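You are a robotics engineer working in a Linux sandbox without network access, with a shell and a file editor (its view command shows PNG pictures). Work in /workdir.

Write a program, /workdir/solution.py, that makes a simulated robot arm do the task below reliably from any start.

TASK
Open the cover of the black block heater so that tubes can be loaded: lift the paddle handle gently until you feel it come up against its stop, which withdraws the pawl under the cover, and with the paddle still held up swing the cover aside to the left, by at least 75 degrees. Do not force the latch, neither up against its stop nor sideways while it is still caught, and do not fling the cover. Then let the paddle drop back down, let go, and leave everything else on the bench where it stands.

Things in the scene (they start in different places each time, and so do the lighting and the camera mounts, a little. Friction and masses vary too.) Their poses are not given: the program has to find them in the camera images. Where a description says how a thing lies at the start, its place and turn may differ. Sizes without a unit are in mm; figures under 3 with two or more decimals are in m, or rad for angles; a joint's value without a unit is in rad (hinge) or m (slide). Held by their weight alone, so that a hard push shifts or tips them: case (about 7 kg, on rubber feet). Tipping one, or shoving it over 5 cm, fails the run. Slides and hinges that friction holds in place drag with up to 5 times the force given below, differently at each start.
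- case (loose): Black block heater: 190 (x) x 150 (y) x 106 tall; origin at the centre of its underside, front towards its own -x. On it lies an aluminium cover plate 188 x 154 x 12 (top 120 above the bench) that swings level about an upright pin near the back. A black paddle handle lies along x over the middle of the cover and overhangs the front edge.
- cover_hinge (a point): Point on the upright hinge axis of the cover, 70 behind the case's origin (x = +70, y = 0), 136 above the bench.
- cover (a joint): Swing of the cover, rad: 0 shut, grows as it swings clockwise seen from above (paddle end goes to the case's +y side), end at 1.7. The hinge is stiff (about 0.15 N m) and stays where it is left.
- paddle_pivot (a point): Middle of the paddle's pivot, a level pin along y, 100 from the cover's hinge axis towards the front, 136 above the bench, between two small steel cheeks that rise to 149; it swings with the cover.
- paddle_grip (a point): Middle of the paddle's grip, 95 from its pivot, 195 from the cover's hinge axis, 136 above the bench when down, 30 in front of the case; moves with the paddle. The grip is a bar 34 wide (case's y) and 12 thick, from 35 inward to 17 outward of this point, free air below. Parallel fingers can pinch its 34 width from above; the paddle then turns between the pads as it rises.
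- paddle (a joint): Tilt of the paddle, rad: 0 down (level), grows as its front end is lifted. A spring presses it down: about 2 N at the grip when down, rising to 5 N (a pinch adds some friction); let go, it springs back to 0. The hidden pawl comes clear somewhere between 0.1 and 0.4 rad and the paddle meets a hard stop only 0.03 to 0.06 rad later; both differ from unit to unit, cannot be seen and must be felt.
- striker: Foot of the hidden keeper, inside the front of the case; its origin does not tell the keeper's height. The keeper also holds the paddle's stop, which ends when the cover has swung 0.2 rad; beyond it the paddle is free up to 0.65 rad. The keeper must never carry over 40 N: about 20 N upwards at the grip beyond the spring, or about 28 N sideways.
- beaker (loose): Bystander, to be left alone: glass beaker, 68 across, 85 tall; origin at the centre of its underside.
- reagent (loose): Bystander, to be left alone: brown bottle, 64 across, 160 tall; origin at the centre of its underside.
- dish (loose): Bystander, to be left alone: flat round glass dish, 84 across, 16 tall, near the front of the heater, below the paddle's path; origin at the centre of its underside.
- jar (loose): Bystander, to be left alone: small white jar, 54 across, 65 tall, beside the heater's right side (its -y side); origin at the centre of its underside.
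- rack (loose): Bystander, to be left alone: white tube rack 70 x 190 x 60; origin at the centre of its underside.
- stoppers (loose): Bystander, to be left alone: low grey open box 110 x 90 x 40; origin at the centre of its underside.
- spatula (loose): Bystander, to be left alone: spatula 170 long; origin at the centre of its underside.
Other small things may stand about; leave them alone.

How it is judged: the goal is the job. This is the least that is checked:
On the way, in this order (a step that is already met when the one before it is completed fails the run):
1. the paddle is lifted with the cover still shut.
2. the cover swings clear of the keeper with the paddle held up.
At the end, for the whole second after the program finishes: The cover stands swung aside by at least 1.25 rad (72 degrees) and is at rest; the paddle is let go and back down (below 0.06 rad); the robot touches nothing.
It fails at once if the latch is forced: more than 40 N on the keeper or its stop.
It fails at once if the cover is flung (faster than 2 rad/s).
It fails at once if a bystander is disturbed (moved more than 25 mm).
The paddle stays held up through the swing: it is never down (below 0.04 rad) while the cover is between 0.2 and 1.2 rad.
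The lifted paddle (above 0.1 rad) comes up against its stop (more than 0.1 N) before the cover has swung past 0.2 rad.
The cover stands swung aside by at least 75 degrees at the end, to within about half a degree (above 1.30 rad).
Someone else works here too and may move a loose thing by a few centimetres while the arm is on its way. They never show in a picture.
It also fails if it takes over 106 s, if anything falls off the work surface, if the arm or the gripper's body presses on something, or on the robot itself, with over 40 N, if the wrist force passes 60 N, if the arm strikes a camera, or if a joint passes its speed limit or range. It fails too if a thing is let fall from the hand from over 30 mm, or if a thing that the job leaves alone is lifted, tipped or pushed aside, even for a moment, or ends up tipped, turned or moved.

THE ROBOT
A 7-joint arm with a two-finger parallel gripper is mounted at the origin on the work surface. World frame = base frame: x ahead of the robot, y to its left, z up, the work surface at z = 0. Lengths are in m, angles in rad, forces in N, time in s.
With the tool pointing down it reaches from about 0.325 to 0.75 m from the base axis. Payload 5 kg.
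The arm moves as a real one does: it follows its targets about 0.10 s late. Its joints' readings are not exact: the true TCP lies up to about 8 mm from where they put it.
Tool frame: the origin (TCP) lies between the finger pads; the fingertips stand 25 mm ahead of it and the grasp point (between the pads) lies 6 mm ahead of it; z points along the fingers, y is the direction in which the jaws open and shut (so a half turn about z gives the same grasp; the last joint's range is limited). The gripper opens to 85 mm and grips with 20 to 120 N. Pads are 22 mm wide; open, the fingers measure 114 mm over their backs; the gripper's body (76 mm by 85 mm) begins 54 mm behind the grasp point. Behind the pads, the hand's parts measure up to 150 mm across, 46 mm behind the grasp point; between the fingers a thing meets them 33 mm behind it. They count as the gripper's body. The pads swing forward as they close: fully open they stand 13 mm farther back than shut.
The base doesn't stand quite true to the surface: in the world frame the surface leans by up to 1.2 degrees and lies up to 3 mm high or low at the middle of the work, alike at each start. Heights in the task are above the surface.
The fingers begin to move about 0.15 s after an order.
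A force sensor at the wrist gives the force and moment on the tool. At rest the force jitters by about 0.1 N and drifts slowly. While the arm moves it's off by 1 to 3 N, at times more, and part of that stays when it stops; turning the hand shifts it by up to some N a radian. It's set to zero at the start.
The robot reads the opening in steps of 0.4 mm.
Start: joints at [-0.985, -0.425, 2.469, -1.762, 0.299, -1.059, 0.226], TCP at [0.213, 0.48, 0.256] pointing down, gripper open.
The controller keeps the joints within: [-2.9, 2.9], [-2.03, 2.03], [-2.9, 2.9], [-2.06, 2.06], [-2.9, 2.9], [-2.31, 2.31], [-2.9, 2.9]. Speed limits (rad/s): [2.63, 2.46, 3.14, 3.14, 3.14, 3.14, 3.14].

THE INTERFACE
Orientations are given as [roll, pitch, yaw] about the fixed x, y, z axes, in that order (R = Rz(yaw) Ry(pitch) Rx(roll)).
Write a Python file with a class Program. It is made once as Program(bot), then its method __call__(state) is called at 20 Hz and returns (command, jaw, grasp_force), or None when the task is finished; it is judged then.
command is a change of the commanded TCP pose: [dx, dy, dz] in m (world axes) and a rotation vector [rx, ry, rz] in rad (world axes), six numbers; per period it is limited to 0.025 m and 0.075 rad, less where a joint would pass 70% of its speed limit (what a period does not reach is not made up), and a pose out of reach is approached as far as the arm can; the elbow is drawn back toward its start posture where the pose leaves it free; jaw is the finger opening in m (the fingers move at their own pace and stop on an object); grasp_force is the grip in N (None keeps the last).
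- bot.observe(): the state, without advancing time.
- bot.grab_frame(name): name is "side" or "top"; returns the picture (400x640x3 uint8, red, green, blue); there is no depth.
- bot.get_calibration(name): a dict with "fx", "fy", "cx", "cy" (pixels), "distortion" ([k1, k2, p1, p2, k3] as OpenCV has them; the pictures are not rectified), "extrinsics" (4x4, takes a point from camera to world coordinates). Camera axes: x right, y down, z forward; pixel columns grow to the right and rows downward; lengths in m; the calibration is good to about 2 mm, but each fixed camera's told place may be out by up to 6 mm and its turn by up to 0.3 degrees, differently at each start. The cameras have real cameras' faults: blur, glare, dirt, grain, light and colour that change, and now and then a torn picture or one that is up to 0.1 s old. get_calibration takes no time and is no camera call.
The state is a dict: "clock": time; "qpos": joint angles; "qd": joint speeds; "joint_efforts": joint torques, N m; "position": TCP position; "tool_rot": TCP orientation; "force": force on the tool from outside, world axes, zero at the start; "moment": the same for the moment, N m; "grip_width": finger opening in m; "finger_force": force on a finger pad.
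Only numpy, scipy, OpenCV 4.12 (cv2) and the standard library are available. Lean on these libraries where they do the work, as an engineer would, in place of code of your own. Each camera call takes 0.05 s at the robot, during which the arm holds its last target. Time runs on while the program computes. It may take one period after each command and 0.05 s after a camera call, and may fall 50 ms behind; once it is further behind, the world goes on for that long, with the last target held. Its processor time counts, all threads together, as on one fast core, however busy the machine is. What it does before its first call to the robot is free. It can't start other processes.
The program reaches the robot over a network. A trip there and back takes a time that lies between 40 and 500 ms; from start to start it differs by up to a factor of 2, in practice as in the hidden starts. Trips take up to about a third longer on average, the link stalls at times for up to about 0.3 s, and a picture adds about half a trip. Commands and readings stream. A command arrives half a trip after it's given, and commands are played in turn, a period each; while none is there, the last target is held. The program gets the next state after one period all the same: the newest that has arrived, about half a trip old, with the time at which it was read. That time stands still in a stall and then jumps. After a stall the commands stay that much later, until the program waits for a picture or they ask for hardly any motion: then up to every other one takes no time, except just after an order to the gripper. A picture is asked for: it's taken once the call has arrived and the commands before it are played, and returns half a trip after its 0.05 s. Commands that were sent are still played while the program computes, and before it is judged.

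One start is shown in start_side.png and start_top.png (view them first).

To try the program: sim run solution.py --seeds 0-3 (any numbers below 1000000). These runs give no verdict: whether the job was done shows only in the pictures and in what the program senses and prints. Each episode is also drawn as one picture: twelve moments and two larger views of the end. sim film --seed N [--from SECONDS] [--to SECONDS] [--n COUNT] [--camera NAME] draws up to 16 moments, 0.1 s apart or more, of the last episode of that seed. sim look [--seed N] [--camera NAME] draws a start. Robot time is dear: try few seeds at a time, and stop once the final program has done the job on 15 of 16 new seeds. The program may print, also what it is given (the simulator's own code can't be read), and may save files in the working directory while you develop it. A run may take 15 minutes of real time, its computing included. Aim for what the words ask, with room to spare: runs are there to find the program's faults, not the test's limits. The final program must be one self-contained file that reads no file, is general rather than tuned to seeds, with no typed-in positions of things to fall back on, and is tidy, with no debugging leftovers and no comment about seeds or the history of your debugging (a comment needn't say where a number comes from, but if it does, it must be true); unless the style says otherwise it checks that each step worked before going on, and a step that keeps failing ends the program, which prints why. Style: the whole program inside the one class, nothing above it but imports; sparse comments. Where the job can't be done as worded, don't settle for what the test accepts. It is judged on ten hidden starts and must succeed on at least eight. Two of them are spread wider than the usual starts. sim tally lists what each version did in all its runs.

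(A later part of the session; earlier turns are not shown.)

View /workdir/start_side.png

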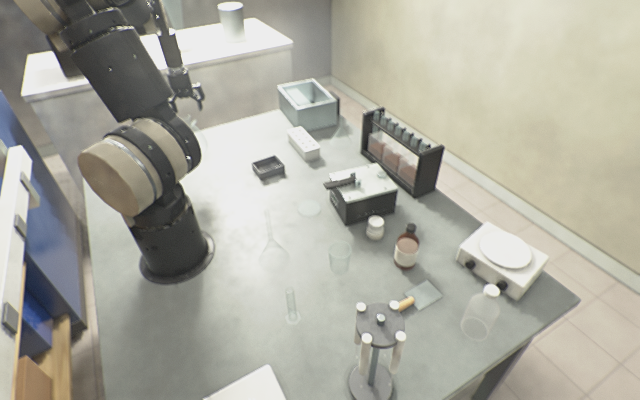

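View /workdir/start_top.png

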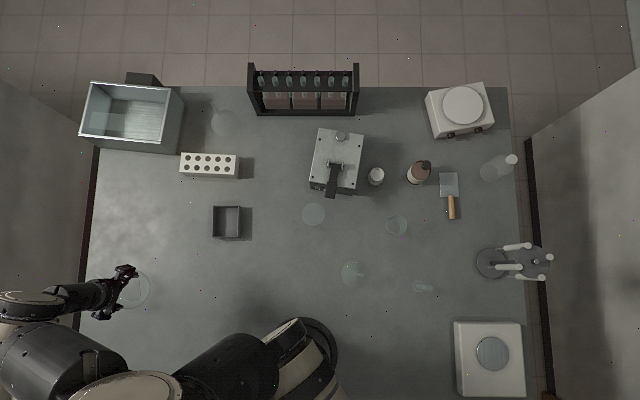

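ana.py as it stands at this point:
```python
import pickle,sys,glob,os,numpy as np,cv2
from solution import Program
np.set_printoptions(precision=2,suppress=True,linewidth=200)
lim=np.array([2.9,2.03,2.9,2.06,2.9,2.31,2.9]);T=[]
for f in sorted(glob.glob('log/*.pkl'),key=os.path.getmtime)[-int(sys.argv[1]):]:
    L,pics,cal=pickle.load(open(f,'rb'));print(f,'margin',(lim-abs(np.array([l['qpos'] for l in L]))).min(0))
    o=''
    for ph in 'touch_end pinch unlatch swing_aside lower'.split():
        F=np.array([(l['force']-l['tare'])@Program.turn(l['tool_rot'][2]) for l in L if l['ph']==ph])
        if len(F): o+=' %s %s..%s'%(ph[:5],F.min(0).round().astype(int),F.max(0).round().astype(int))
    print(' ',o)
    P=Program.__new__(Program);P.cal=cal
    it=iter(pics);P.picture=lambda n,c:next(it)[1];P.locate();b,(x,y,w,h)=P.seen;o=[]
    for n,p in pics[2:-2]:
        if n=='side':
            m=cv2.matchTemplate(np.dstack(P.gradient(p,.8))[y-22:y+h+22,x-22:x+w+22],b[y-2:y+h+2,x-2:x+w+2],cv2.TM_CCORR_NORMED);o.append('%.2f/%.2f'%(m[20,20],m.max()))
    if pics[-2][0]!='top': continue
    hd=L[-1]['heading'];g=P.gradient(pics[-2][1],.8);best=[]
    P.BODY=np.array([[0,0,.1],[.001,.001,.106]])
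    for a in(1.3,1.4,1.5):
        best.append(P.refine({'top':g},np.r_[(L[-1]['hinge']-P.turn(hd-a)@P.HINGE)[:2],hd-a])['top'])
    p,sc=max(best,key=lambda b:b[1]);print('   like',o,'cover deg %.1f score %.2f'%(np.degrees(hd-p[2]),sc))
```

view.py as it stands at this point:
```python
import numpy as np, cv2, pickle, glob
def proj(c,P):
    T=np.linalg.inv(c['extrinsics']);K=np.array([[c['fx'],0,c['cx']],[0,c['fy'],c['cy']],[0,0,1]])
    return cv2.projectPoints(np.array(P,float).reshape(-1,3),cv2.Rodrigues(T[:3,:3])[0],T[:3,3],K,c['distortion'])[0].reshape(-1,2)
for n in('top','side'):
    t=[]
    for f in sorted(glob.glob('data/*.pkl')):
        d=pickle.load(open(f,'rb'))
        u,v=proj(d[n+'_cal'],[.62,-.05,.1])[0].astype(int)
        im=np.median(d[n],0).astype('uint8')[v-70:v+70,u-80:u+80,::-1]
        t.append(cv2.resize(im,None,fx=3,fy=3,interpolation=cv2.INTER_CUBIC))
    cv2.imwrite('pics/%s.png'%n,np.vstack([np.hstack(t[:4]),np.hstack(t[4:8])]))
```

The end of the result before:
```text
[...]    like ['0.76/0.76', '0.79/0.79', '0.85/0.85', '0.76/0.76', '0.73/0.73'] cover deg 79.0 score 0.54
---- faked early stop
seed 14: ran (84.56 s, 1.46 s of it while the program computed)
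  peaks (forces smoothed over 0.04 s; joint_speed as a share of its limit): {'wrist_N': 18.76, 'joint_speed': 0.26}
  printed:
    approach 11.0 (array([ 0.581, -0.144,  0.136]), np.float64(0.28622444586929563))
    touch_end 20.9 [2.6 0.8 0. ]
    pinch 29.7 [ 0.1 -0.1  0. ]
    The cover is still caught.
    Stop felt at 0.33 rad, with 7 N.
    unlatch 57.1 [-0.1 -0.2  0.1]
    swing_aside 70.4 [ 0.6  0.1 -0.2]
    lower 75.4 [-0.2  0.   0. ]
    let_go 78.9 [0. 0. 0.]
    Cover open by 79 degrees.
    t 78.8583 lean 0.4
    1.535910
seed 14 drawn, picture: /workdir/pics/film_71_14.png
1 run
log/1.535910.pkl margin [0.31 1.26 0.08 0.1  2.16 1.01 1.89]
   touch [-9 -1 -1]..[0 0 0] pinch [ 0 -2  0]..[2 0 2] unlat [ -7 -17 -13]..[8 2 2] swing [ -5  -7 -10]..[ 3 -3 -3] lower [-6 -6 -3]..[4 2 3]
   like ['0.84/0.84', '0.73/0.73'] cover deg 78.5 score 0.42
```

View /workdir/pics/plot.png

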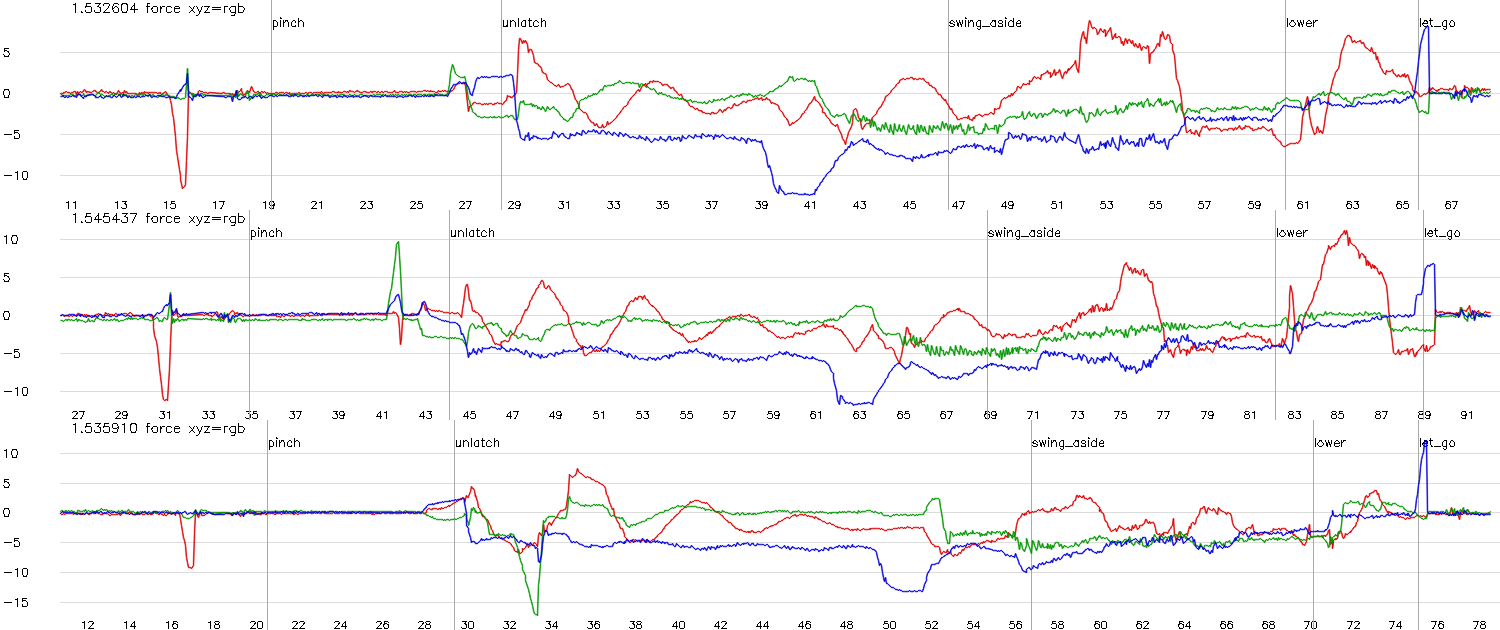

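```bash
cd /workdir; sed -n 1,310p solution.py; wc -l solution.py; tail -16 solution.py
```

```text
import cv2
import numpy as np
from scipy.ndimage import map_coordinates
from scipy.optimize import minimize
from scipy.spatial.transform import Rotation


class Program:
    """Pinches the heater's paddle, lifts it to its stop and swings the cover aside."""

    class Failure(Exception):
        pass

    DT = .05
    CAMERAS = ("top", "side")
    UP = np.array([0, 0, 1.])
    # In the case's frame; a box is its low and its high corner.
    BODY = np.array([[-.095, -.075, .004], [.095, .075, .106]])
    COVER = np.array([[-.096, -.077, .108], [.092, .077, .120]])
    GRIP = np.array([[-.142, -.017, .130], [-.090, .017, .142]])
    NECK = np.array([[-.092, -.013, .131], [-.028, .013, .141]])
    HINGE = np.array([.070, 0, .136])
    PIVOT, LEVER, OVERHANG, WIDTH = .100, .095, .017, .034
    # From the TCP ahead to the pinch point, and from there back to the wrist.
    PINCH, HAND = .008, .356
    OPEN, GRIP_FORCE = .066, 20.
    SWING, ENOUGH = 1.385, 1.325
    LEAD = .42  # s of travel that a creeping target may run ahead of the reading
    GIVE = 5e-5  # m/s per N

    def __init__(self, bot):
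        self.bot = bot
        self.cal = {name: bot.get_calibration(name) for name in self.CAMERAS}
        self.jaw = self.OPEN
        self.state, self.stale = None, 0
        self.job = self.run()

    def __call__(self, state):
        self.stale = self.stale + 1 if self.state and state["clock"] <= self.state["clock"] else 0
        self.state = state
        try:
            return next(self.job, None)
        except self.Failure as why:
            print("Stopped:", why)
            return None

    # The job

    def run(self):
        self.pos, self.rot = self.measured()
        self.yaw, self.lean = self.state["tool_rot"][2], 0.
        lookout = self.pos, self.yaw, self.lean
        for _ in range(4):
            try:
                self.locate()
                yield from self.approach()
                yield from self.touch_end()
                yield from self.pinch()
                break
            except self.Failure as why:
                print("No hold yet:", why)
                if np.linalg.norm(self.pos - lookout[0]) > .02:
                    yield from self.move(np.r_[self.pos[:2], lookout[0][2]], .09)
                    yield from self.travel(*lookout)
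        else:
            raise self.Failure("could not take hold of the paddle")
        try:
            yield from self.unlatch()
            yield from self.swing_aside()
            yield from self.lower()
        except self.Failure:
            yield from self.let_go()
            raise
        yield from self.let_go()
        print(f"Cover open by {np.degrees(self.swing):.0f} degrees.")

    def approach(self):
        self.jaw = .008
        self.swing = self.lift = self.press = 0.
        before = self.grip_point(0, 0) + self.turn(self.heading) @ [-.046, 0, .004]
        # Lean about the jaw axis so that the elbow neither folds up nor stretches out.
        leans = np.linspace(0, .4, 9)
        stations = [(before, 0)] + [(self.grip_point(s, 0), s) for s in np.linspace(0, self.SWING, 5)]
        radii = np.array([[np.hypot(*(p + self.turn(self.heading - s)[:, 0] * self.HAND * np.sin(a))[:2])
                           for p, s in stations] for a in leans])
        lean = leans[np.sum((radii - .62) ** 4, axis=1).argmin()]
        yield from self.travel(before + .11 * self.UP, self.heading, lean)
        yield from self.move(before + .05 * self.UP, .07)
        yield from self.settle()
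        self.check_unmoved()
        yield from self.move(before, .05)
        yield from self.settle()

    def touch_end(self):
        """Feel for the paddle's front end with the edge of the pads."""
        start, ahead = self.pos, self.turn(self.heading)[:, 0]
        gap = (self.grip_point(0, 0) - self.measured()[0]) @ ahead - self.OVERHANG
        self.tare = yield from self.wait(.15)
        contact = yield from self.creep(lambda s: start + s * ahead, .036, .004)
        if contact is None:
            yield from self.move(start, .04)
            raise self.Failure("the paddle's end was not where it was seen")
        met = contact[0]
        edge = .011 / np.cos(self.lean) + .002 * np.tan(self.lean)
        self.hinge += ahead * (met + edge - gap)
        yield from self.move(start + (met - .008) * ahead, .02)
        self.jaw = self.OPEN
        yield from self.wait(.9)
        self.check_unmoved()
        if self.bot.observe()["grip_width"] < self.OPEN - .005:
            raise self.Failure("the fingers did not open")
        yield from self.move(self.grip_point(0, 0), .03)
        yield from self.settle()

    def pinch(self):
        """Close slowly until one pad touches, centre on the paddle, then grip."""
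        self.tare = yield from self.wait(.25)
        across = self.turn(self.heading)[:, 1]
        while self.jaw > self.WIDTH - .006 and self.state["finger_force"] < 5:
            push, width = (self.state["force"] - self.tare) @ across, self.state["grip_width"]
            if abs(push) > .7:
                self.hinge += across * np.sign(push) * max(width - self.WIDTH + .0004, 0) / 2
                yield from self.move(self.grip_point(0, 0), .015)
                break
            self.jaw -= .00024 if width - self.jaw < .0035 else .00003
            yield self.command(self.pos)
        while self.jaw > self.WIDTH - .006:
            wary = abs(self.load()[1]) > 6
            self.jaw -= .00005 if wary else .001 if self.jaw > self.WIDTH + .004 else .0003
            yield self.hold(along=1, across=1)
        self.jaw = self.WIDTH - .014
        for _ in range(16):
            yield self.hold(along=1, across=1)
        if not self.holding():
            self.jaw = self.OPEN
            yield from self.wait(1.)
            raise self.Failure("the fingers did not close on the paddle")

    def unlatch(self):
        yield from self.tilt_paddle(.07)
        for _ in range(4):
            if not (yield from self.lift_to_stop()):
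                continue
            if (yield from self.swing_to(.07, 12.)):
                return
            print("The cover is still caught.")
            self.swing = 0.
            yield from self.move(self.grip_point(0, self.lift), .01, self.heading)
        raise self.Failure("the pawl does not come clear")

    def lift_to_stop(self):
        yield from self.rest()
        low = self.lift
        contact = yield from self.creep(lambda s: self.grip_point(0, low + s / self.LEVER),
                                        (.54 - low) * self.LEVER, .002, yielding=True)
        if contact is None:
            raise self.Failure("felt no stop above the paddle")
        met, sent, spring = contact
        self.lift, self.press = low + sent / self.LEVER, spring + 2
        yield from self.rest()
        if -self.load()[2] < self.press:
            return False
        print(f"Stop felt at {low + met / self.LEVER:.2f} rad, with {-self.load()[2] - spring:.0f} N.")
        for _ in range(30):
            yield self.hold(along=1, across=1, up=1.5)
        return True

    def swing_to(self, goal, most):
        """Swing, slowly where the pawl could catch; False if it takes more than most newtons."""
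        angles = [0, .06, .1, .22, .45, self.SWING - .25, self.SWING - .07]
        rates = [.014, .014, .05, .07, .2, .2, .03]
        while self.swing < goal:
            if not self.holding():
                raise self.Failure("the paddle slipped out")
            if -self.load()[1] > most or np.linalg.norm(self.load()) > 30:
                return False
            if self.stale < 3:
                self.swing += np.interp(self.swing, angles, rates) * self.DT
            if self.swing > .3 and self.lift < .25:
                self.lift += .05 * self.DT
            yield self.hold(along=1, up=self.swing < .22)
        return True

    def swing_aside(self):
        if not (yield from self.swing_to(self.SWING, 16.)):
            self.swing = self.heading - self.state["tool_rot"][2] - .005
            yield from self.move(self.grip_point(self.swing, self.lift), .03, self.heading - self.swing)
            if self.swing < self.ENOUGH:
                raise self.Failure("the cover is blocked")
        yield from self.rest()
        if np.linalg.norm(self.measured()[0] - self.pos) > .008:
            raise self.Failure("the arm could not follow the whole swing")

    def lower(self):
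        yield from self.tilt_paddle(.1)
        yield from self.rest()
        contact = yield from self.creep(lambda s: self.grip_point(self.swing, self.lift - s / self.LEVER),
                                        .022, .003, yielding=True)
        if contact is None:
            raise self.Failure("did not feel the paddle come down")

    def let_go(self):
        # Open only a little: the hand may now stand close to whatever is behind the heater.
        for self.jaw in np.linspace(self.WIDTH + .002, self.WIDTH + .01, 10):
            yield self.command(self.pos)
        for _ in range(50):
            if self.state["grip_width"] > self.jaw - .002:
                yield from self.move(self.pos + .08 * self.UP, .06)
                yield from self.rest()
                return
            yield self.command(self.pos)
        raise self.Failure("the fingers did not let go")

    # The held paddle

    def grip_point(self, swing, lift):
        arm = [-self.PIVOT - self.LEVER * np.cos(lift), 0, self.LEVER * np.sin(lift)]
        return self.hinge + self.turn(self.heading - swing) @ arm

    def paddle_axes(self):
        return Rotation.from_euler("yz", [self.lift, self.heading - self.swing]).as_matrix()

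    def load(self):
        return (self.state["force"] - self.tare) @ self.paddle_axes()

    def holding(self):
        return abs(self.state["grip_width"] - self.WIDTH) < .004 and self.state["finger_force"] > 5

    def hold(self, along=0, across=0, up=0):
        """Follow the paddle, giving way on the chosen axes; up keeps it lightly on its stop."""
        if not self.stale:
            give = (self.load() + [0, 0, self.press]) * [along, across, up] * self.GIVE * self.DT
            self.hinge += self.paddle_axes()[:, :2] @ give[:2]
            self.lift += give[2] / self.LEVER
        return self.command(self.grip_point(self.swing, self.lift), self.heading - self.swing)

    def tilt_paddle(self, lift):
        first = self.lift
        for u in self.ease(max(abs(lift - first) / .14, 1.)):
            self.lift = first + u * (lift - first)
            yield self.hold(along=1, across=1)

    # Motion

    def measured(self):
        rot = Rotation.from_euler("xyz", self.state["tool_rot"])
        return self.state["position"] + rot.apply([0, 0, self.PINCH]), rot

    def command(self, pos, yaw=None):
        self.yaw = self.yaw if yaw is None else yaw
        rot = Rotation.from_euler("xyz", [np.pi, self.lean, self.yaw])
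        shift = pos - self.pos - rot.apply([0, 0, self.PINCH]) + self.rot.apply([0, 0, self.PINCH])
        change = np.r_[shift, (rot * self.rot.inv()).as_rotvec()]
        self.pos, self.rot = pos, rot
        return change, self.jaw, self.GRIP_FORCE

    def ease(self, seconds):
        u = np.linspace(0, 1, round(max(seconds, .5) / self.DT) + 1)[1:]
        return u * u * (3 - 2 * u)

    def wait(self, seconds):
        """Stand still; returns the mean force."""
        forces = []
        for _ in range(round(seconds / self.DT)):
            yield self.command(self.pos)
            forces.append(self.state["force"])
        return np.mean(forces, axis=0)

    def rest(self):
        """Wait until the readings show the hand at the end of its commands."""
        start = self.state["clock"]
        yield from self.wait(.5)
        for _ in range(12):
            then = self.state
            yield from self.wait(.15)
            still = np.linalg.norm(self.state["position"] - then["position"]) < 2e-4
            if still and self.state["clock"] > max(start + .6, then["clock"] + .1):
                return

    def settle(self):
        """Come to rest and make up for any motion the controller dropped."""
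        goal = self.pos
        for _ in range(3):
            yield from self.rest()
            pos, rot = self.measured()
            if np.linalg.norm(pos - goal) < .002 and (rot * self.rot.inv()).magnitude() < .01:
                return
            self.pos, self.rot = pos, rot
            yield from self.move(goal, .03)
        raise self.Failure("the arm does not reach its target")

    def move(self, goal, speed, yaw=None):
        start, first = self.pos, self.yaw
        for u in self.ease(np.linalg.norm(goal - start) / speed):
            yield self.command(start + u * (goal - start), None if yaw is None else first + u * (yaw - first))

    def travel(self, goal, yaw, lean):
        """Go round the base rather than across it."""
        a, b = (np.array([np.hypot(p[0], p[1]), np.arctan2(p[1], p[0]), p[2], *hand])
                for p, *hand in ((self.pos, self.yaw, self.lean), (goal, yaw, lean)))
        for u in self.ease(np.max(abs(b - a) / [.2, .52, .2, .7, .3])):
            radius, bearing, z, heading, self.lean = a + u * (b - a)
            yield self.command(self.turn(bearing) @ [radius, 0, z], heading)

    def creep(self, path, length, speed, yielding=False):
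        """Follow path(s) until the resistance steps up.

        Returns where that began, where the target stands and the resistance before it, or None.
        Late readings slow the target down, which bounds the force of the overshoot.
        """
455 solution.py
            found.append(np.array([xs[half + i], ys[half + j], yaws[k]]))
            scores[max(k - 3, 0):k + 4, max(i - 3, 0):i + 4, max(j - 3, 0):j + 4] = -1
        return found

    def refine(self, grads, pose):
        """Fit each camera on its own, since their told places disagree."""
        fits = {}
        near = np.stack(np.meshgrid(*[np.arange(-.014, .0141, .002)] * 2), -1).reshape(-1, 2) + pose[:2]
        for name, grad in grads.items():
            outline = self.outline(name, pose, .005)
            start = np.r_[near[self.match(name, grad, outline, near, pose[2]).argmax()], pose[2]]
            fit = minimize(lambda p: -self.match(name, grad, outline, p[:2], p[2])[0], start, method="Nelder-Mead",
                           options=dict(initial_simplex=start + np.r_[[[0, 0, 0]], np.diag([.002, .002, .02])],
                                        xatol=2e-4, fatol=1e-3))
            fits[name] = (fit.x, -fit.fun)
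        return fits
```

```bash
cd /workdir; sed -i 's/ - .006 and self.state\["finger_force"\] < 5:/ - .006 and not self.holding():/' solution.py; python3 mk.py; sed -i "s/swing_aside lower'/swing_aside lower let_go'/" ana.py; sim run dev.py --seeds 100-107 | grep -vE 'drawn|swing_aside|lower|let_go|unlatch'; python3 ana.py 8
```

```text
seed 100: ran (82.44 s, 1.38 s of it while the program computed)
  peaks (forces smoothed over 0.04 s; joint_speed as a share of its limit): {'wrist_N': 14.97, 'joint_speed': 0.31}
  printed:
    approach 10.9 (array([ 0.672, -0.117,  0.136]), np.float64(-0.02317315445542594))
    touch_end 21.2 [ 5.3 -0.1  0. ]
    pinch 27.4 [ 0.4 12.8  0. ]
    Stop felt at 0.42 rad, with 8 N.
    Cover open by 79 degrees.
    t 76.3583 lean 0.4
    1.510266
seed 101: ran (80.16 s, 1.34 s of it while the program computed)
  peaks (forces smoothed over 0.04 s; joint_speed as a share of its limit): {'wrist_N': 13.15, 'joint_speed': 0.29}
  printed:
    approach 13.0 (array([ 0.57 , -0.249,  0.136]), np.float64(-0.41096944701280635))
    touch_end 22.7 [ 0.1 -0.1  0. ]
    pinch 30.9 [2.5 5.6 0. ]
    Stop felt at 0.25 rad, with 6 N.
    Cover open by 79 degrees.
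    t 73.3667 lean 0.4
    1.490234
seed 102: ran (80.88 s, 1.49 s of it while the program computed)
  peaks (forces smoothed over 0.04 s; joint_speed as a share of its limit): {'wrist_N': 13.45, 'joint_speed': 0.34}
  printed:
    approach 10.8 (array([ 0.656, -0.039,  0.136]), np.float64(-0.28363553383589024))
    touch_end 18.9 [-3.7  1.1  0. ]
    pinch 28.1 [1.1 3.  0. ]
    Stop felt at 0.35 rad, with 7 N.
    Cover open by 79 degrees.
    t 74.2917 lean 0.4
    1.514053
seed 103: ran (83.33 s, 1.45 s of it while the program computed)
  peaks (forces smoothed over 0.04 s; joint_speed as a share of its limit): {'wrist_N': 13.26, 'joint_speed': 0.31}
  printed:
    approach 11.2 (array([ 0.668, -0.173,  0.136]), np.float64(-0.10882829070345407))
    touch_end 20.9 [ 4.2 -0.5  0. ]
    pinch 28.9 [-0.8 -6.2  0. ]
    Stop felt at 0.39 rad, with 6 N.
    Cover open by 79 degrees.
    t 77.25 lean 0.4
    1.505254
seed 104: ran (77.88 s, 1.49 s of it while the program computed)
  peaks (forces smoothed over 0.04 s; joint_speed as a share of its limit): {'wrist_N': 11.79, 'joint_speed': 0.28}
  printed:
    approach 10.9 (array([ 0.629, -0.075,  0.136]), np.float64(-0.0027233194332399024))
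    touch_end 21.7 [ 8.4 -0.   0. ]
    pinch 30.9 [0.1 2.7 0. ]
    Stop felt at 0.27 rad, with 6 N.
    Cover open by 79 degrees.
    t 71.8333 lean 0.4
    1.518582
seed 105: ran (75.53 s, 1.55 s of it while the program computed)
  peaks (forces smoothed over 0.04 s; joint_speed as a share of its limit): {'wrist_N': 14.21, 'joint_speed': 0.31}
  printed:
    approach 10.7 (array([0.658, 0.162, 0.136]), np.float64(0.445987469597644))
    touch_end 18.6 [-4.6 -2.2  0. ]
    pinch 28.2 [-0.8  1.5  0. ]
    Stop felt at 0.28 rad, with 7 N.
    Cover open by 79 degrees.
    t 70.0167 lean 0.4
    1.495717
seed 106: ran (80.56 s, 1.38 s of it while the program computed)
  peaks (forces smoothed over 0.04 s; joint_speed as a share of its limit): {'wrist_N': 15.33, 'joint_speed': 0.32}
  printed:
    approach 10.6 (array([ 0.666, -0.13 ,  0.136]), np.float64(-0.14689467863044292))
    touch_end 19.6 [ 1.3 -0.2  0. ]
    pinch 26.5 [1.5 9.9 0. ]
    Stop felt at 0.41 rad, with 6 N.
    Cover open by 79 degrees.
    t 74.5083 lean 0.4
    1.497283
seed 107: ran (81.03 s, 1.56 s of it while the program computed)
  peaks (forces smoothed over 0.04 s; joint_speed as a share of its limit): {'wrist_N': 13.19, 'joint_speed': 0.26}
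  printed:
    approach 11.8 (array([ 0.58 , -0.17 ,  0.136]), np.float64(0.046371404990817294))
    touch_end 22.8 [4.2 0.2 0. ]
    pinch 30.3 [-0.3  8.4  0. ]
    Stop felt at 0.30 rad, with 7 N.
    Cover open by 79 degrees.
    t 74.9333 lean 0.4
    1.502334
8 run
log/1.505254.pkl margin [0.16 1.08 0.08 0.3  2.07 0.81 1.49]
   touch [-10  -1  -1]..[1 2 1] pinch [-4 -3 -1]..[1 3 2] unlat [ -8  -7 -13]..[6 2 1] swing [-8 -7 -9]..[ 3 -2 -3] lower [-8 -4 -3]..[9 2 3] let_g [-5 -3 -1]..[0 0 7]
   like ['0.92/0.92', '0.81/0.81'] cover deg 79.3 score 0.51
log/1.490234.pkl margin [0.13 1.19 0.08 0.18 1.99 0.91 1.44]
   touch [-11  -1  -1]..[1 2 1] pinch [-1 -2 -1]..[ 1 11  4] unlat [ -5  -5 -13]..[3 2 2] swing [-9 -5 -8]..[ 0  0 -3] lower [-5 -2 -3]..[7 2 3] let_g [ 0 -2 -1]..[ 2  1 10]
   like ['0.96/0.96', '0.90/0.90'] cover deg 79.1 score 0.55
log/1.514053.pkl margin [0.39 1.13 0.07 0.3  2.06 0.85 1.15]
   touch [-12  -1  -1]..[1 2 2] pinch [-3 -5 -1]..[4 9 3] unlat [ -7  -6 -13]..[4 3 1] swing [-8 -6 -7]..[-1 -2 -2] lower [-6 -4 -3]..[3 2 2] let_g [-1 -3 -1]..[ 1  0 10]
   like ['0.95/0.95', '0.88/0.88'] cover deg 79.1 score 0.56
log/1.510266.pkl margin [0.26 1.11 0.08 0.3  2.11 0.83 1.47]
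   touch [-9 -1 -1]..[0 2 1] pinch [-1 -1  0]..[4 8 5] unlat [ -6  -5 -14]..[4 2 3] swing [ -9  -5 -10]..[ 1  1 -2] lower [-8 -2 -3]..[6 1 2] let_g [-1 -2 -1]..[ 5  1 10]
   like ['0.77/0.77', '0.70/0.70'] cover deg 78.8 score 0.54
log/1.518582.pkl margin [0.37 1.2  0.08 0.22 2.08 0.9  1.49]
   touch [-10  -1   0]..[0 2 1] pinch [-2 -3  0]..[ 3 10  3] unlat [ -5  -4 -12]..[5 2 3] swing [-7 -5 -8]..[ 1  0 -2] lower [-3 -3 -5]..[3 1 4] let_g [-1 -2 -1]..[ 1  0 11]
   like ['0.92/0.92', '0.81/0.81'] cover deg 78.5 score 0.59
log/1.495717.pkl margin [0.69 1.15 0.08 0.3  2.11 0.84 1.56]
   touch [-10  -1  -1]..[1 2 1] pinch [-7 -4  0]..[ 4 14  5] unlat [ -9  -4 -14]..[7 1 4] swing [-11  -3 -12]..[ 8  0 -2] lower [-6 -4 -3]..[3 0 3] let_g [ 1 -2 -1]..[ 3 -1 11]
   like ['0.81/0.81', '0.78/0.78'] cover deg 78.5 score 0.48
log/1.502334.pkl margin [0.27 1.27 0.08 0.11 2.11 0.97 1.69]
   touch [-10  -1  -1]..[1 1 1] pinch [ 0 -1  0]..[3 9 6] unlat [ -9  -3 -13]..[8 3 2] swing [-12  -4 -10]..[ 8  0 -3] lower [-7 -4 -4]..[3 1 3] let_g [-2 -1 -1]..[ 0  1 10]
   like ['0.83/0.83', '0.73/0.73'] cover deg 78.8 score 0.54
log/1.497283.pkl margin [0.24 1.11 0.07 0.3  2.1  0.82 1.38]
   touch [-11  -1  -1]..[1 2 1] pinch [ 0 -1  0]..[2 7 3] unlat [ -6  -9 -12]..[3 4 3] swing [ -5 -10 -14]..[ 3  0 -3] lower [-6 -2 -5]..[8 0 4] let_g [ 0 -2 -1]..[ 2  0 10]
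   like ['0.94/0.94', '0.84/0.84'] cover deg 79.3 score 0.58
```

```bash
cd /workdir; sed -i 's/OPEN, GRIP_FORCE = .066/OPEN, GRIP_FORCE = .078/' solution.py; sim run solution.py --seeds 200-207 | grep -v printed; sim run solution.py --seeds 208-215 | grep -v printed; python3 -c "
import cv2,glob,numpy as np
T=[];S=[]
for s in range(200,216):
    im=cv2.imread(glob.glob('pics/film_*_%d.png'%s)[0])
    for L,c in((T,im[735:975,150:450]),(S,im[790:1030,800:1100])):
        c=cv2.resize(c,None,fx=1.6,fy=1.6,interpolation=cv2.INTER_CUBIC);cv2.putText(c,str(s),(4,18),0,.6,(0,255,255),2);L.append(c)
for n,L in(('a',T),('b',S)): cv2.imwrite('pics/%s.png'%n,np.vstack([np.hstack(L[i:i+4]) for i in range(0,16,4)]))"
```

View /workdir/pics/a.png

View /workdir/pics/b.png

```text
seed 200: ran (80.83 s, 1.68 s of it while the program computed)
  peaks (forces smoothed over 0.04 s; joint_speed as a share of its limit): {'wrist_N': 15.06, 'joint_speed': 0.29}
    Stop felt at 0.32 rad, with 7 N.
    Cover open by 79 degrees.
seed 201: ran (83.69 s, 1.57 s of it while the program computed)
  peaks (forces smoothed over 0.04 s; joint_speed as a share of its limit): {'wrist_N': 16.94, 'joint_speed': 0.35}
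    Stop felt at 0.35 rad, with 6 N.
    Cover open by 79 degrees.
seed 202: ran (77.1 s, 1.48 s of it while the program computed)
  peaks (forces smoothed over 0.04 s; joint_speed as a share of its limit): {'wrist_N': 14.46, 'joint_speed': 0.31}
    Stop felt at 0.25 rad, with 6 N.
    Cover open by 79 degrees.
seed 203: ran (73.72 s, 1.5 s of it while the program computed)
  peaks (forces smoothed over 0.04 s; joint_speed as a share of its limit): {'wrist_N': 12.39, 'joint_speed': 0.31}
    Stop felt at 0.25 rad, with 6 N.
    Cover open by 79 degrees.
seed 204: ran (70.97 s, 1.55 s of it while the program computed)
  peaks (forces smoothed over 0.04 s; joint_speed as a share of its limit): {'wrist_N': 14.13, 'joint_speed': 0.32}
    Stop felt at 0.16 rad, with 8 N.
    Cover open by 79 degrees.
seed 205: ran (74.55 s, 1.51 s of it while the program computed)
  peaks (forces smoothed over 0.04 s; joint_speed as a share of its limit): {'wrist_N': 12.62, 'joint_speed': 0.31}
    Stop felt at 0.28 rad, with 6 N.
    Cover open by 79 degrees.
seed 206: ran (79.03 s, 1.48 s of it while the program computed)
  peaks (forces smoothed over 0.04 s; joint_speed as a share of its limit): {'wrist_N': 13.37, 'joint_speed': 0.32}
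    Stop felt at 0.40 rad, with 7 N.
    Cover open by 79 degrees.
seed 207: ran (82.5 s, 1.24 s of it while the program computed)
  peaks (forces smoothed over 0.04 s; joint_speed as a share of its limit): {'wrist_N': 15.97, 'joint_speed': 0.31}
    Stop felt at 0.38 rad, with 8 N.
    Cover open by 79 degrees.
seed 200 drawn, picture: /workdir/pics/film_87_200.png
seed 201 drawn, picture: /workdir/pics/film_87_201.png
seed 202 drawn, picture: /workdir/pics/film_87_202.png
seed 203 drawn, picture: /workdir/pics/film_87_203.png
seed 204 drawn, picture: /workdir/pics/film_87_204.png
seed 205 drawn, picture: /workdir/pics/film_87_205.png
seed 206 drawn, picture: /workdir/pics/film_87_206.png
seed 207 drawn, picture: /workdir/pics/film_87_207.png
8 run
seed 208: ran (71.08 s, 1.36 s of it while the program computed)
  peaks (forces smoothed over 0.04 s; joint_speed as a share of its limit): {'wrist_N': 11.65, 'joint_speed': 0.31}
    Stop felt at 0.23 rad, with 6 N.
    Cover open by 79 degrees.
seed 209: ran (65.82 s, 1.57 s of it while the program computed)
  peaks (forces smoothed over 0.04 s; joint_speed as a share of its limit): {'wrist_N': 13.13, 'joint_speed': 0.36}
    Stop felt at 0.20 rad, with 7 N.
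    Cover open by 79 degrees.
seed 210: ran (70.7 s, 1.44 s of it while the program computed)
  peaks (forces smoothed over 0.04 s; joint_speed as a share of its limit): {'wrist_N': 12.92, 'joint_speed': 0.29}
    Stop felt at 0.17 rad, with 7 N.
    Cover open by 79 degrees.
seed 211: ran (75.15 s, 1.54 s of it while the program computed)
  peaks (forces smoothed over 0.04 s; joint_speed as a share of its limit): {'wrist_N': 12.54, 'joint_speed': 0.28}
    Stop felt at 0.25 rad, with 6 N.
    Cover open by 79 degrees.
seed 212: ran (70.18 s, 1.45 s of it while the program computed)
  peaks (forces smoothed over 0.04 s; joint_speed as a share of its limit): {'wrist_N': 12.21, 'joint_speed': 0.26}
    Stop felt at 0.21 rad, with 7 N.
    Cover open by 79 degrees.
seed 213: ran (74.53 s, 1.48 s of it while the program computed)
  peaks (forces smoothed over 0.04 s; joint_speed as a share of its limit): {'wrist_N': 11.86, 'joint_speed': 0.26}
    Stop felt at 0.27 rad, with 6 N.
    Cover open by 79 degrees.
seed 214: ran (74.73 s, 1.47 s of it while the program computed)
  peaks (forces smoothed over 0.04 s; joint_speed as a share of its limit): {'wrist_N': 11.44, 'joint_speed': 0.24}
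    Stop felt at 0.29 rad, with 5 N.
    Cover open by 79 degrees.
seed 215: ran (76.28 s, 1.52 s of it while the program computed)
  peaks (forces smoothed over 0.04 s; joint_speed as a share of its limit): {'wrist_N': 12.39, 'joint_speed': 0.3}
    Stop felt at 0.31 rad, with 6 N.
    Cover open by 79 degrees.
seed 208 drawn, picture: /workdir/pics/film_95_208.png
seed 209 drawn, picture: /workdir/pics/film_95_209.png
seed 210 drawn, picture: /workdir/pics/film_95_210.png
seed 211 drawn, picture: /workdir/pics/film_95_211.png
seed 212 drawn, picture: /workdir/pics/film_95_212.png
seed 213 drawn, picture: /workdir/pics/film_95_213.png
seed 214 drawn, picture: /workdir/pics/film_95_214.png
seed 215 drawn, picture: /workdir/pics/film_95_215.png
8 run
```

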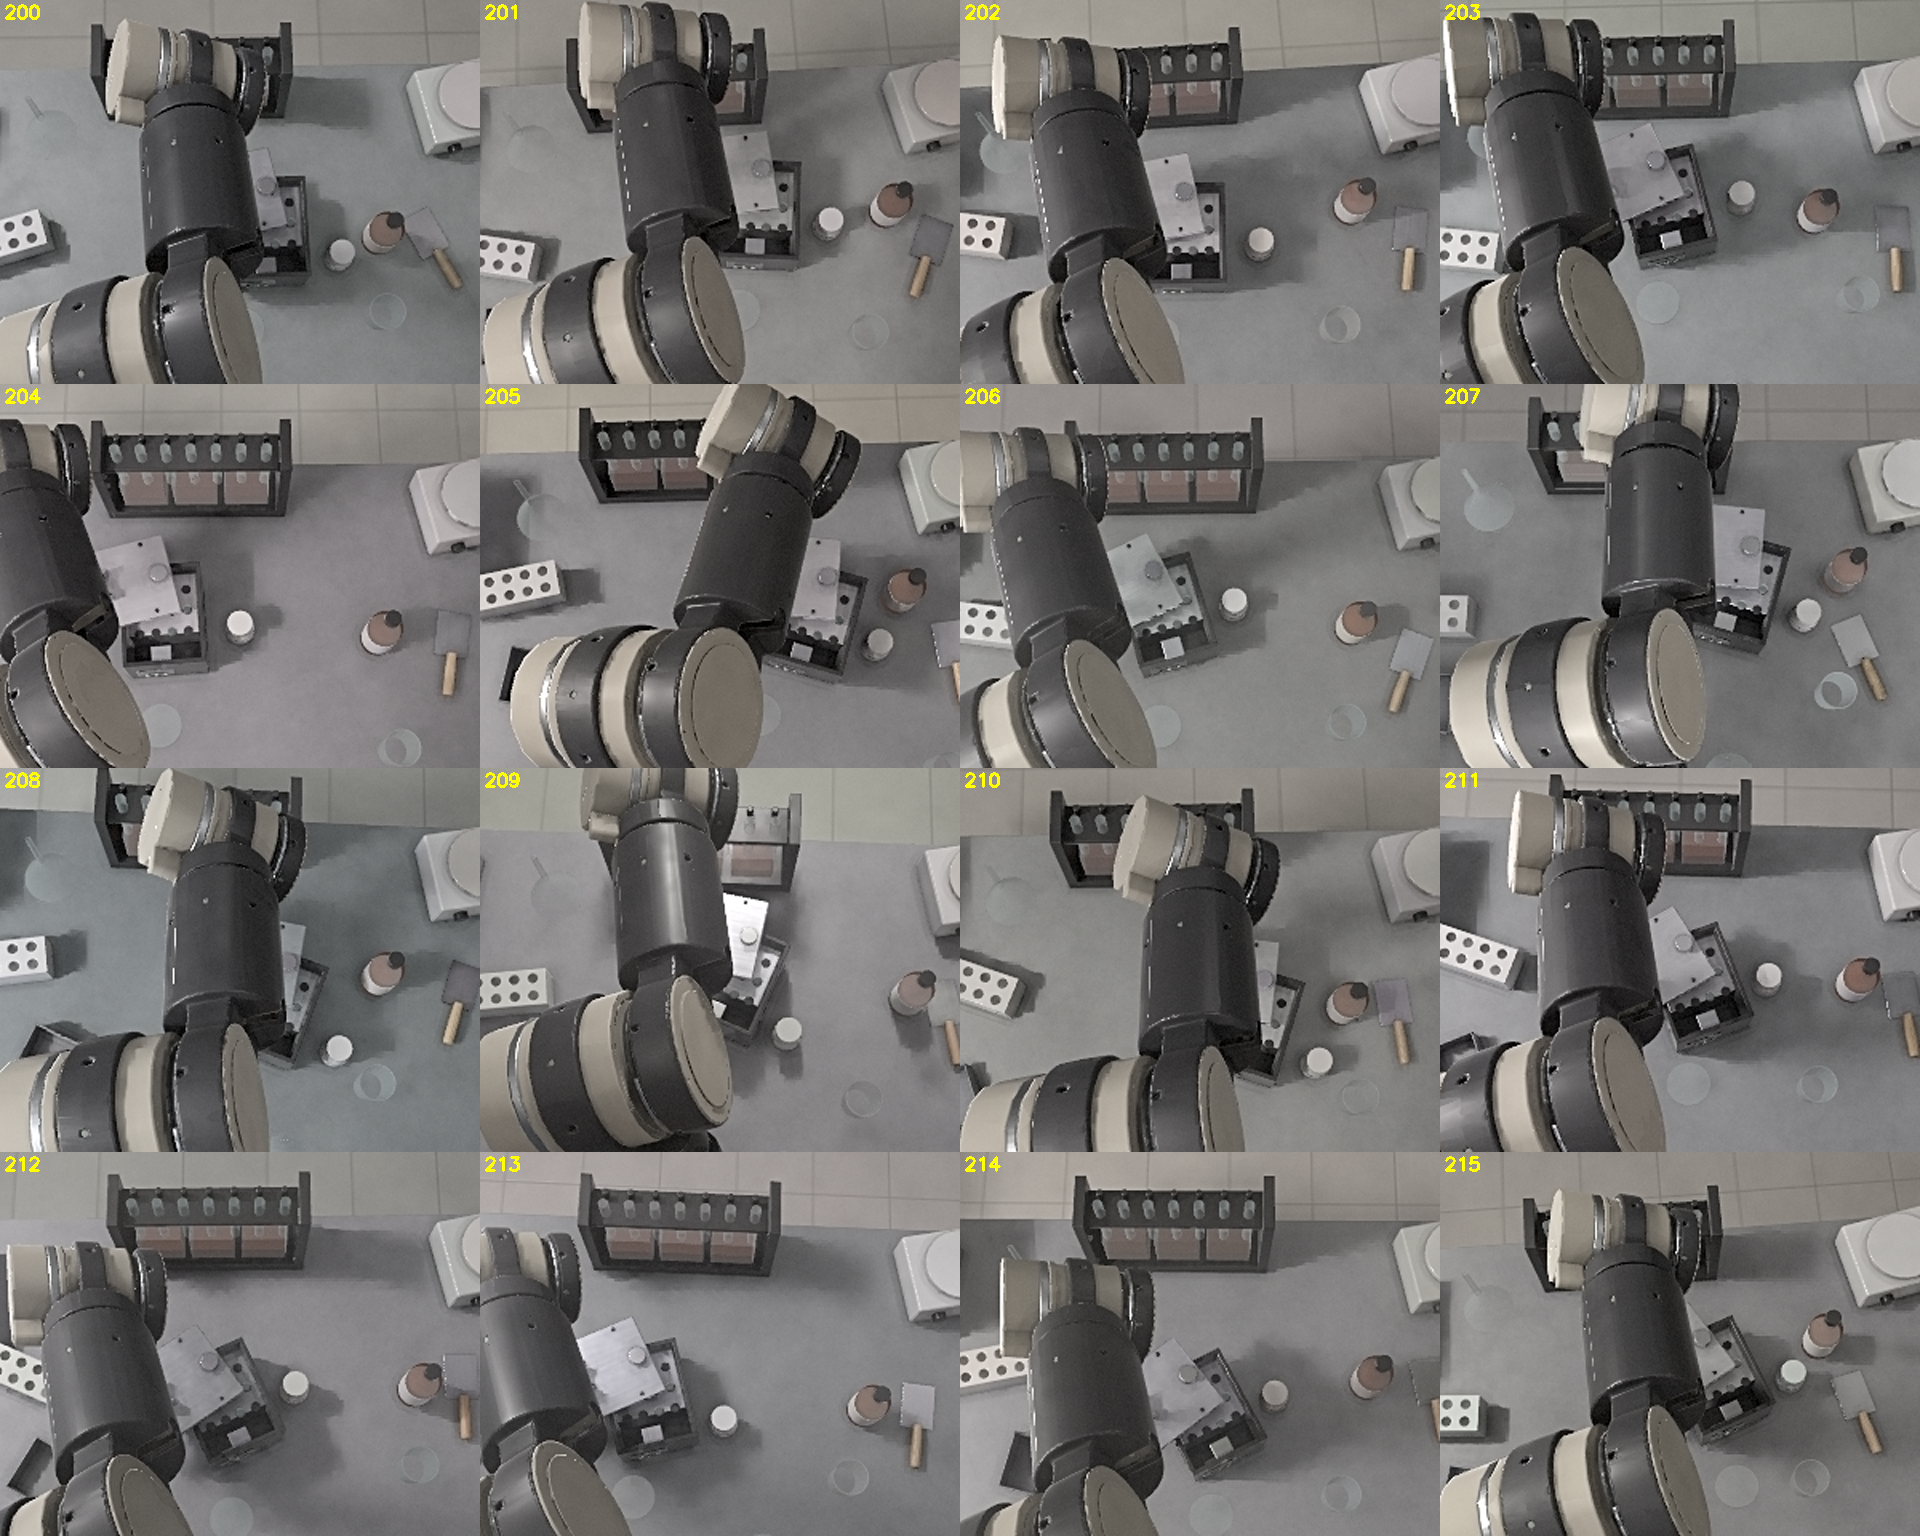

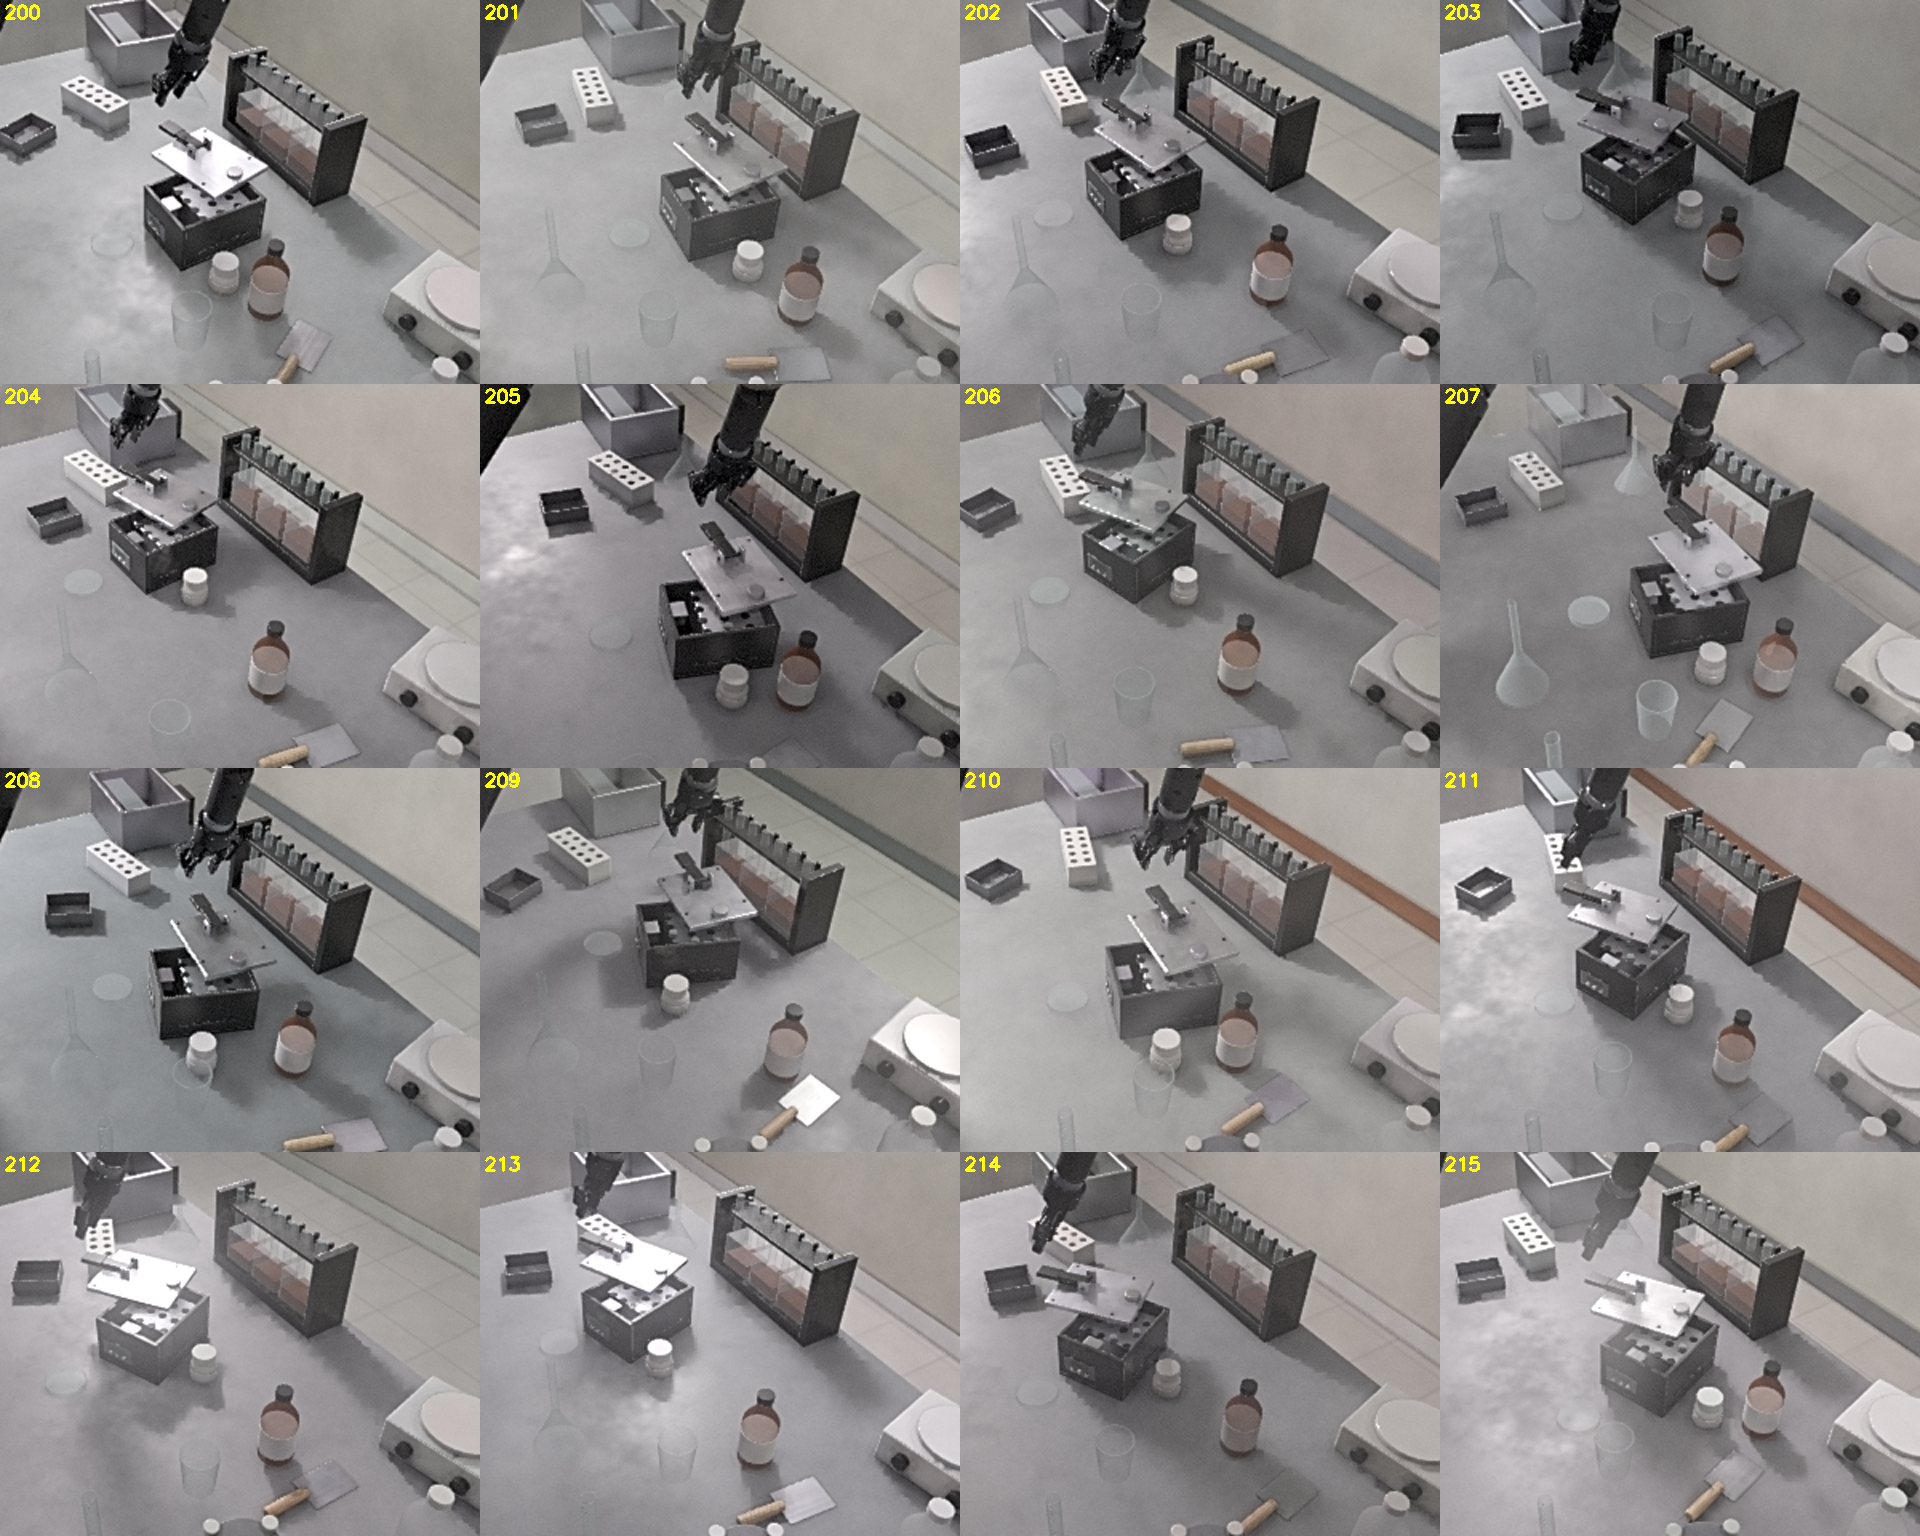

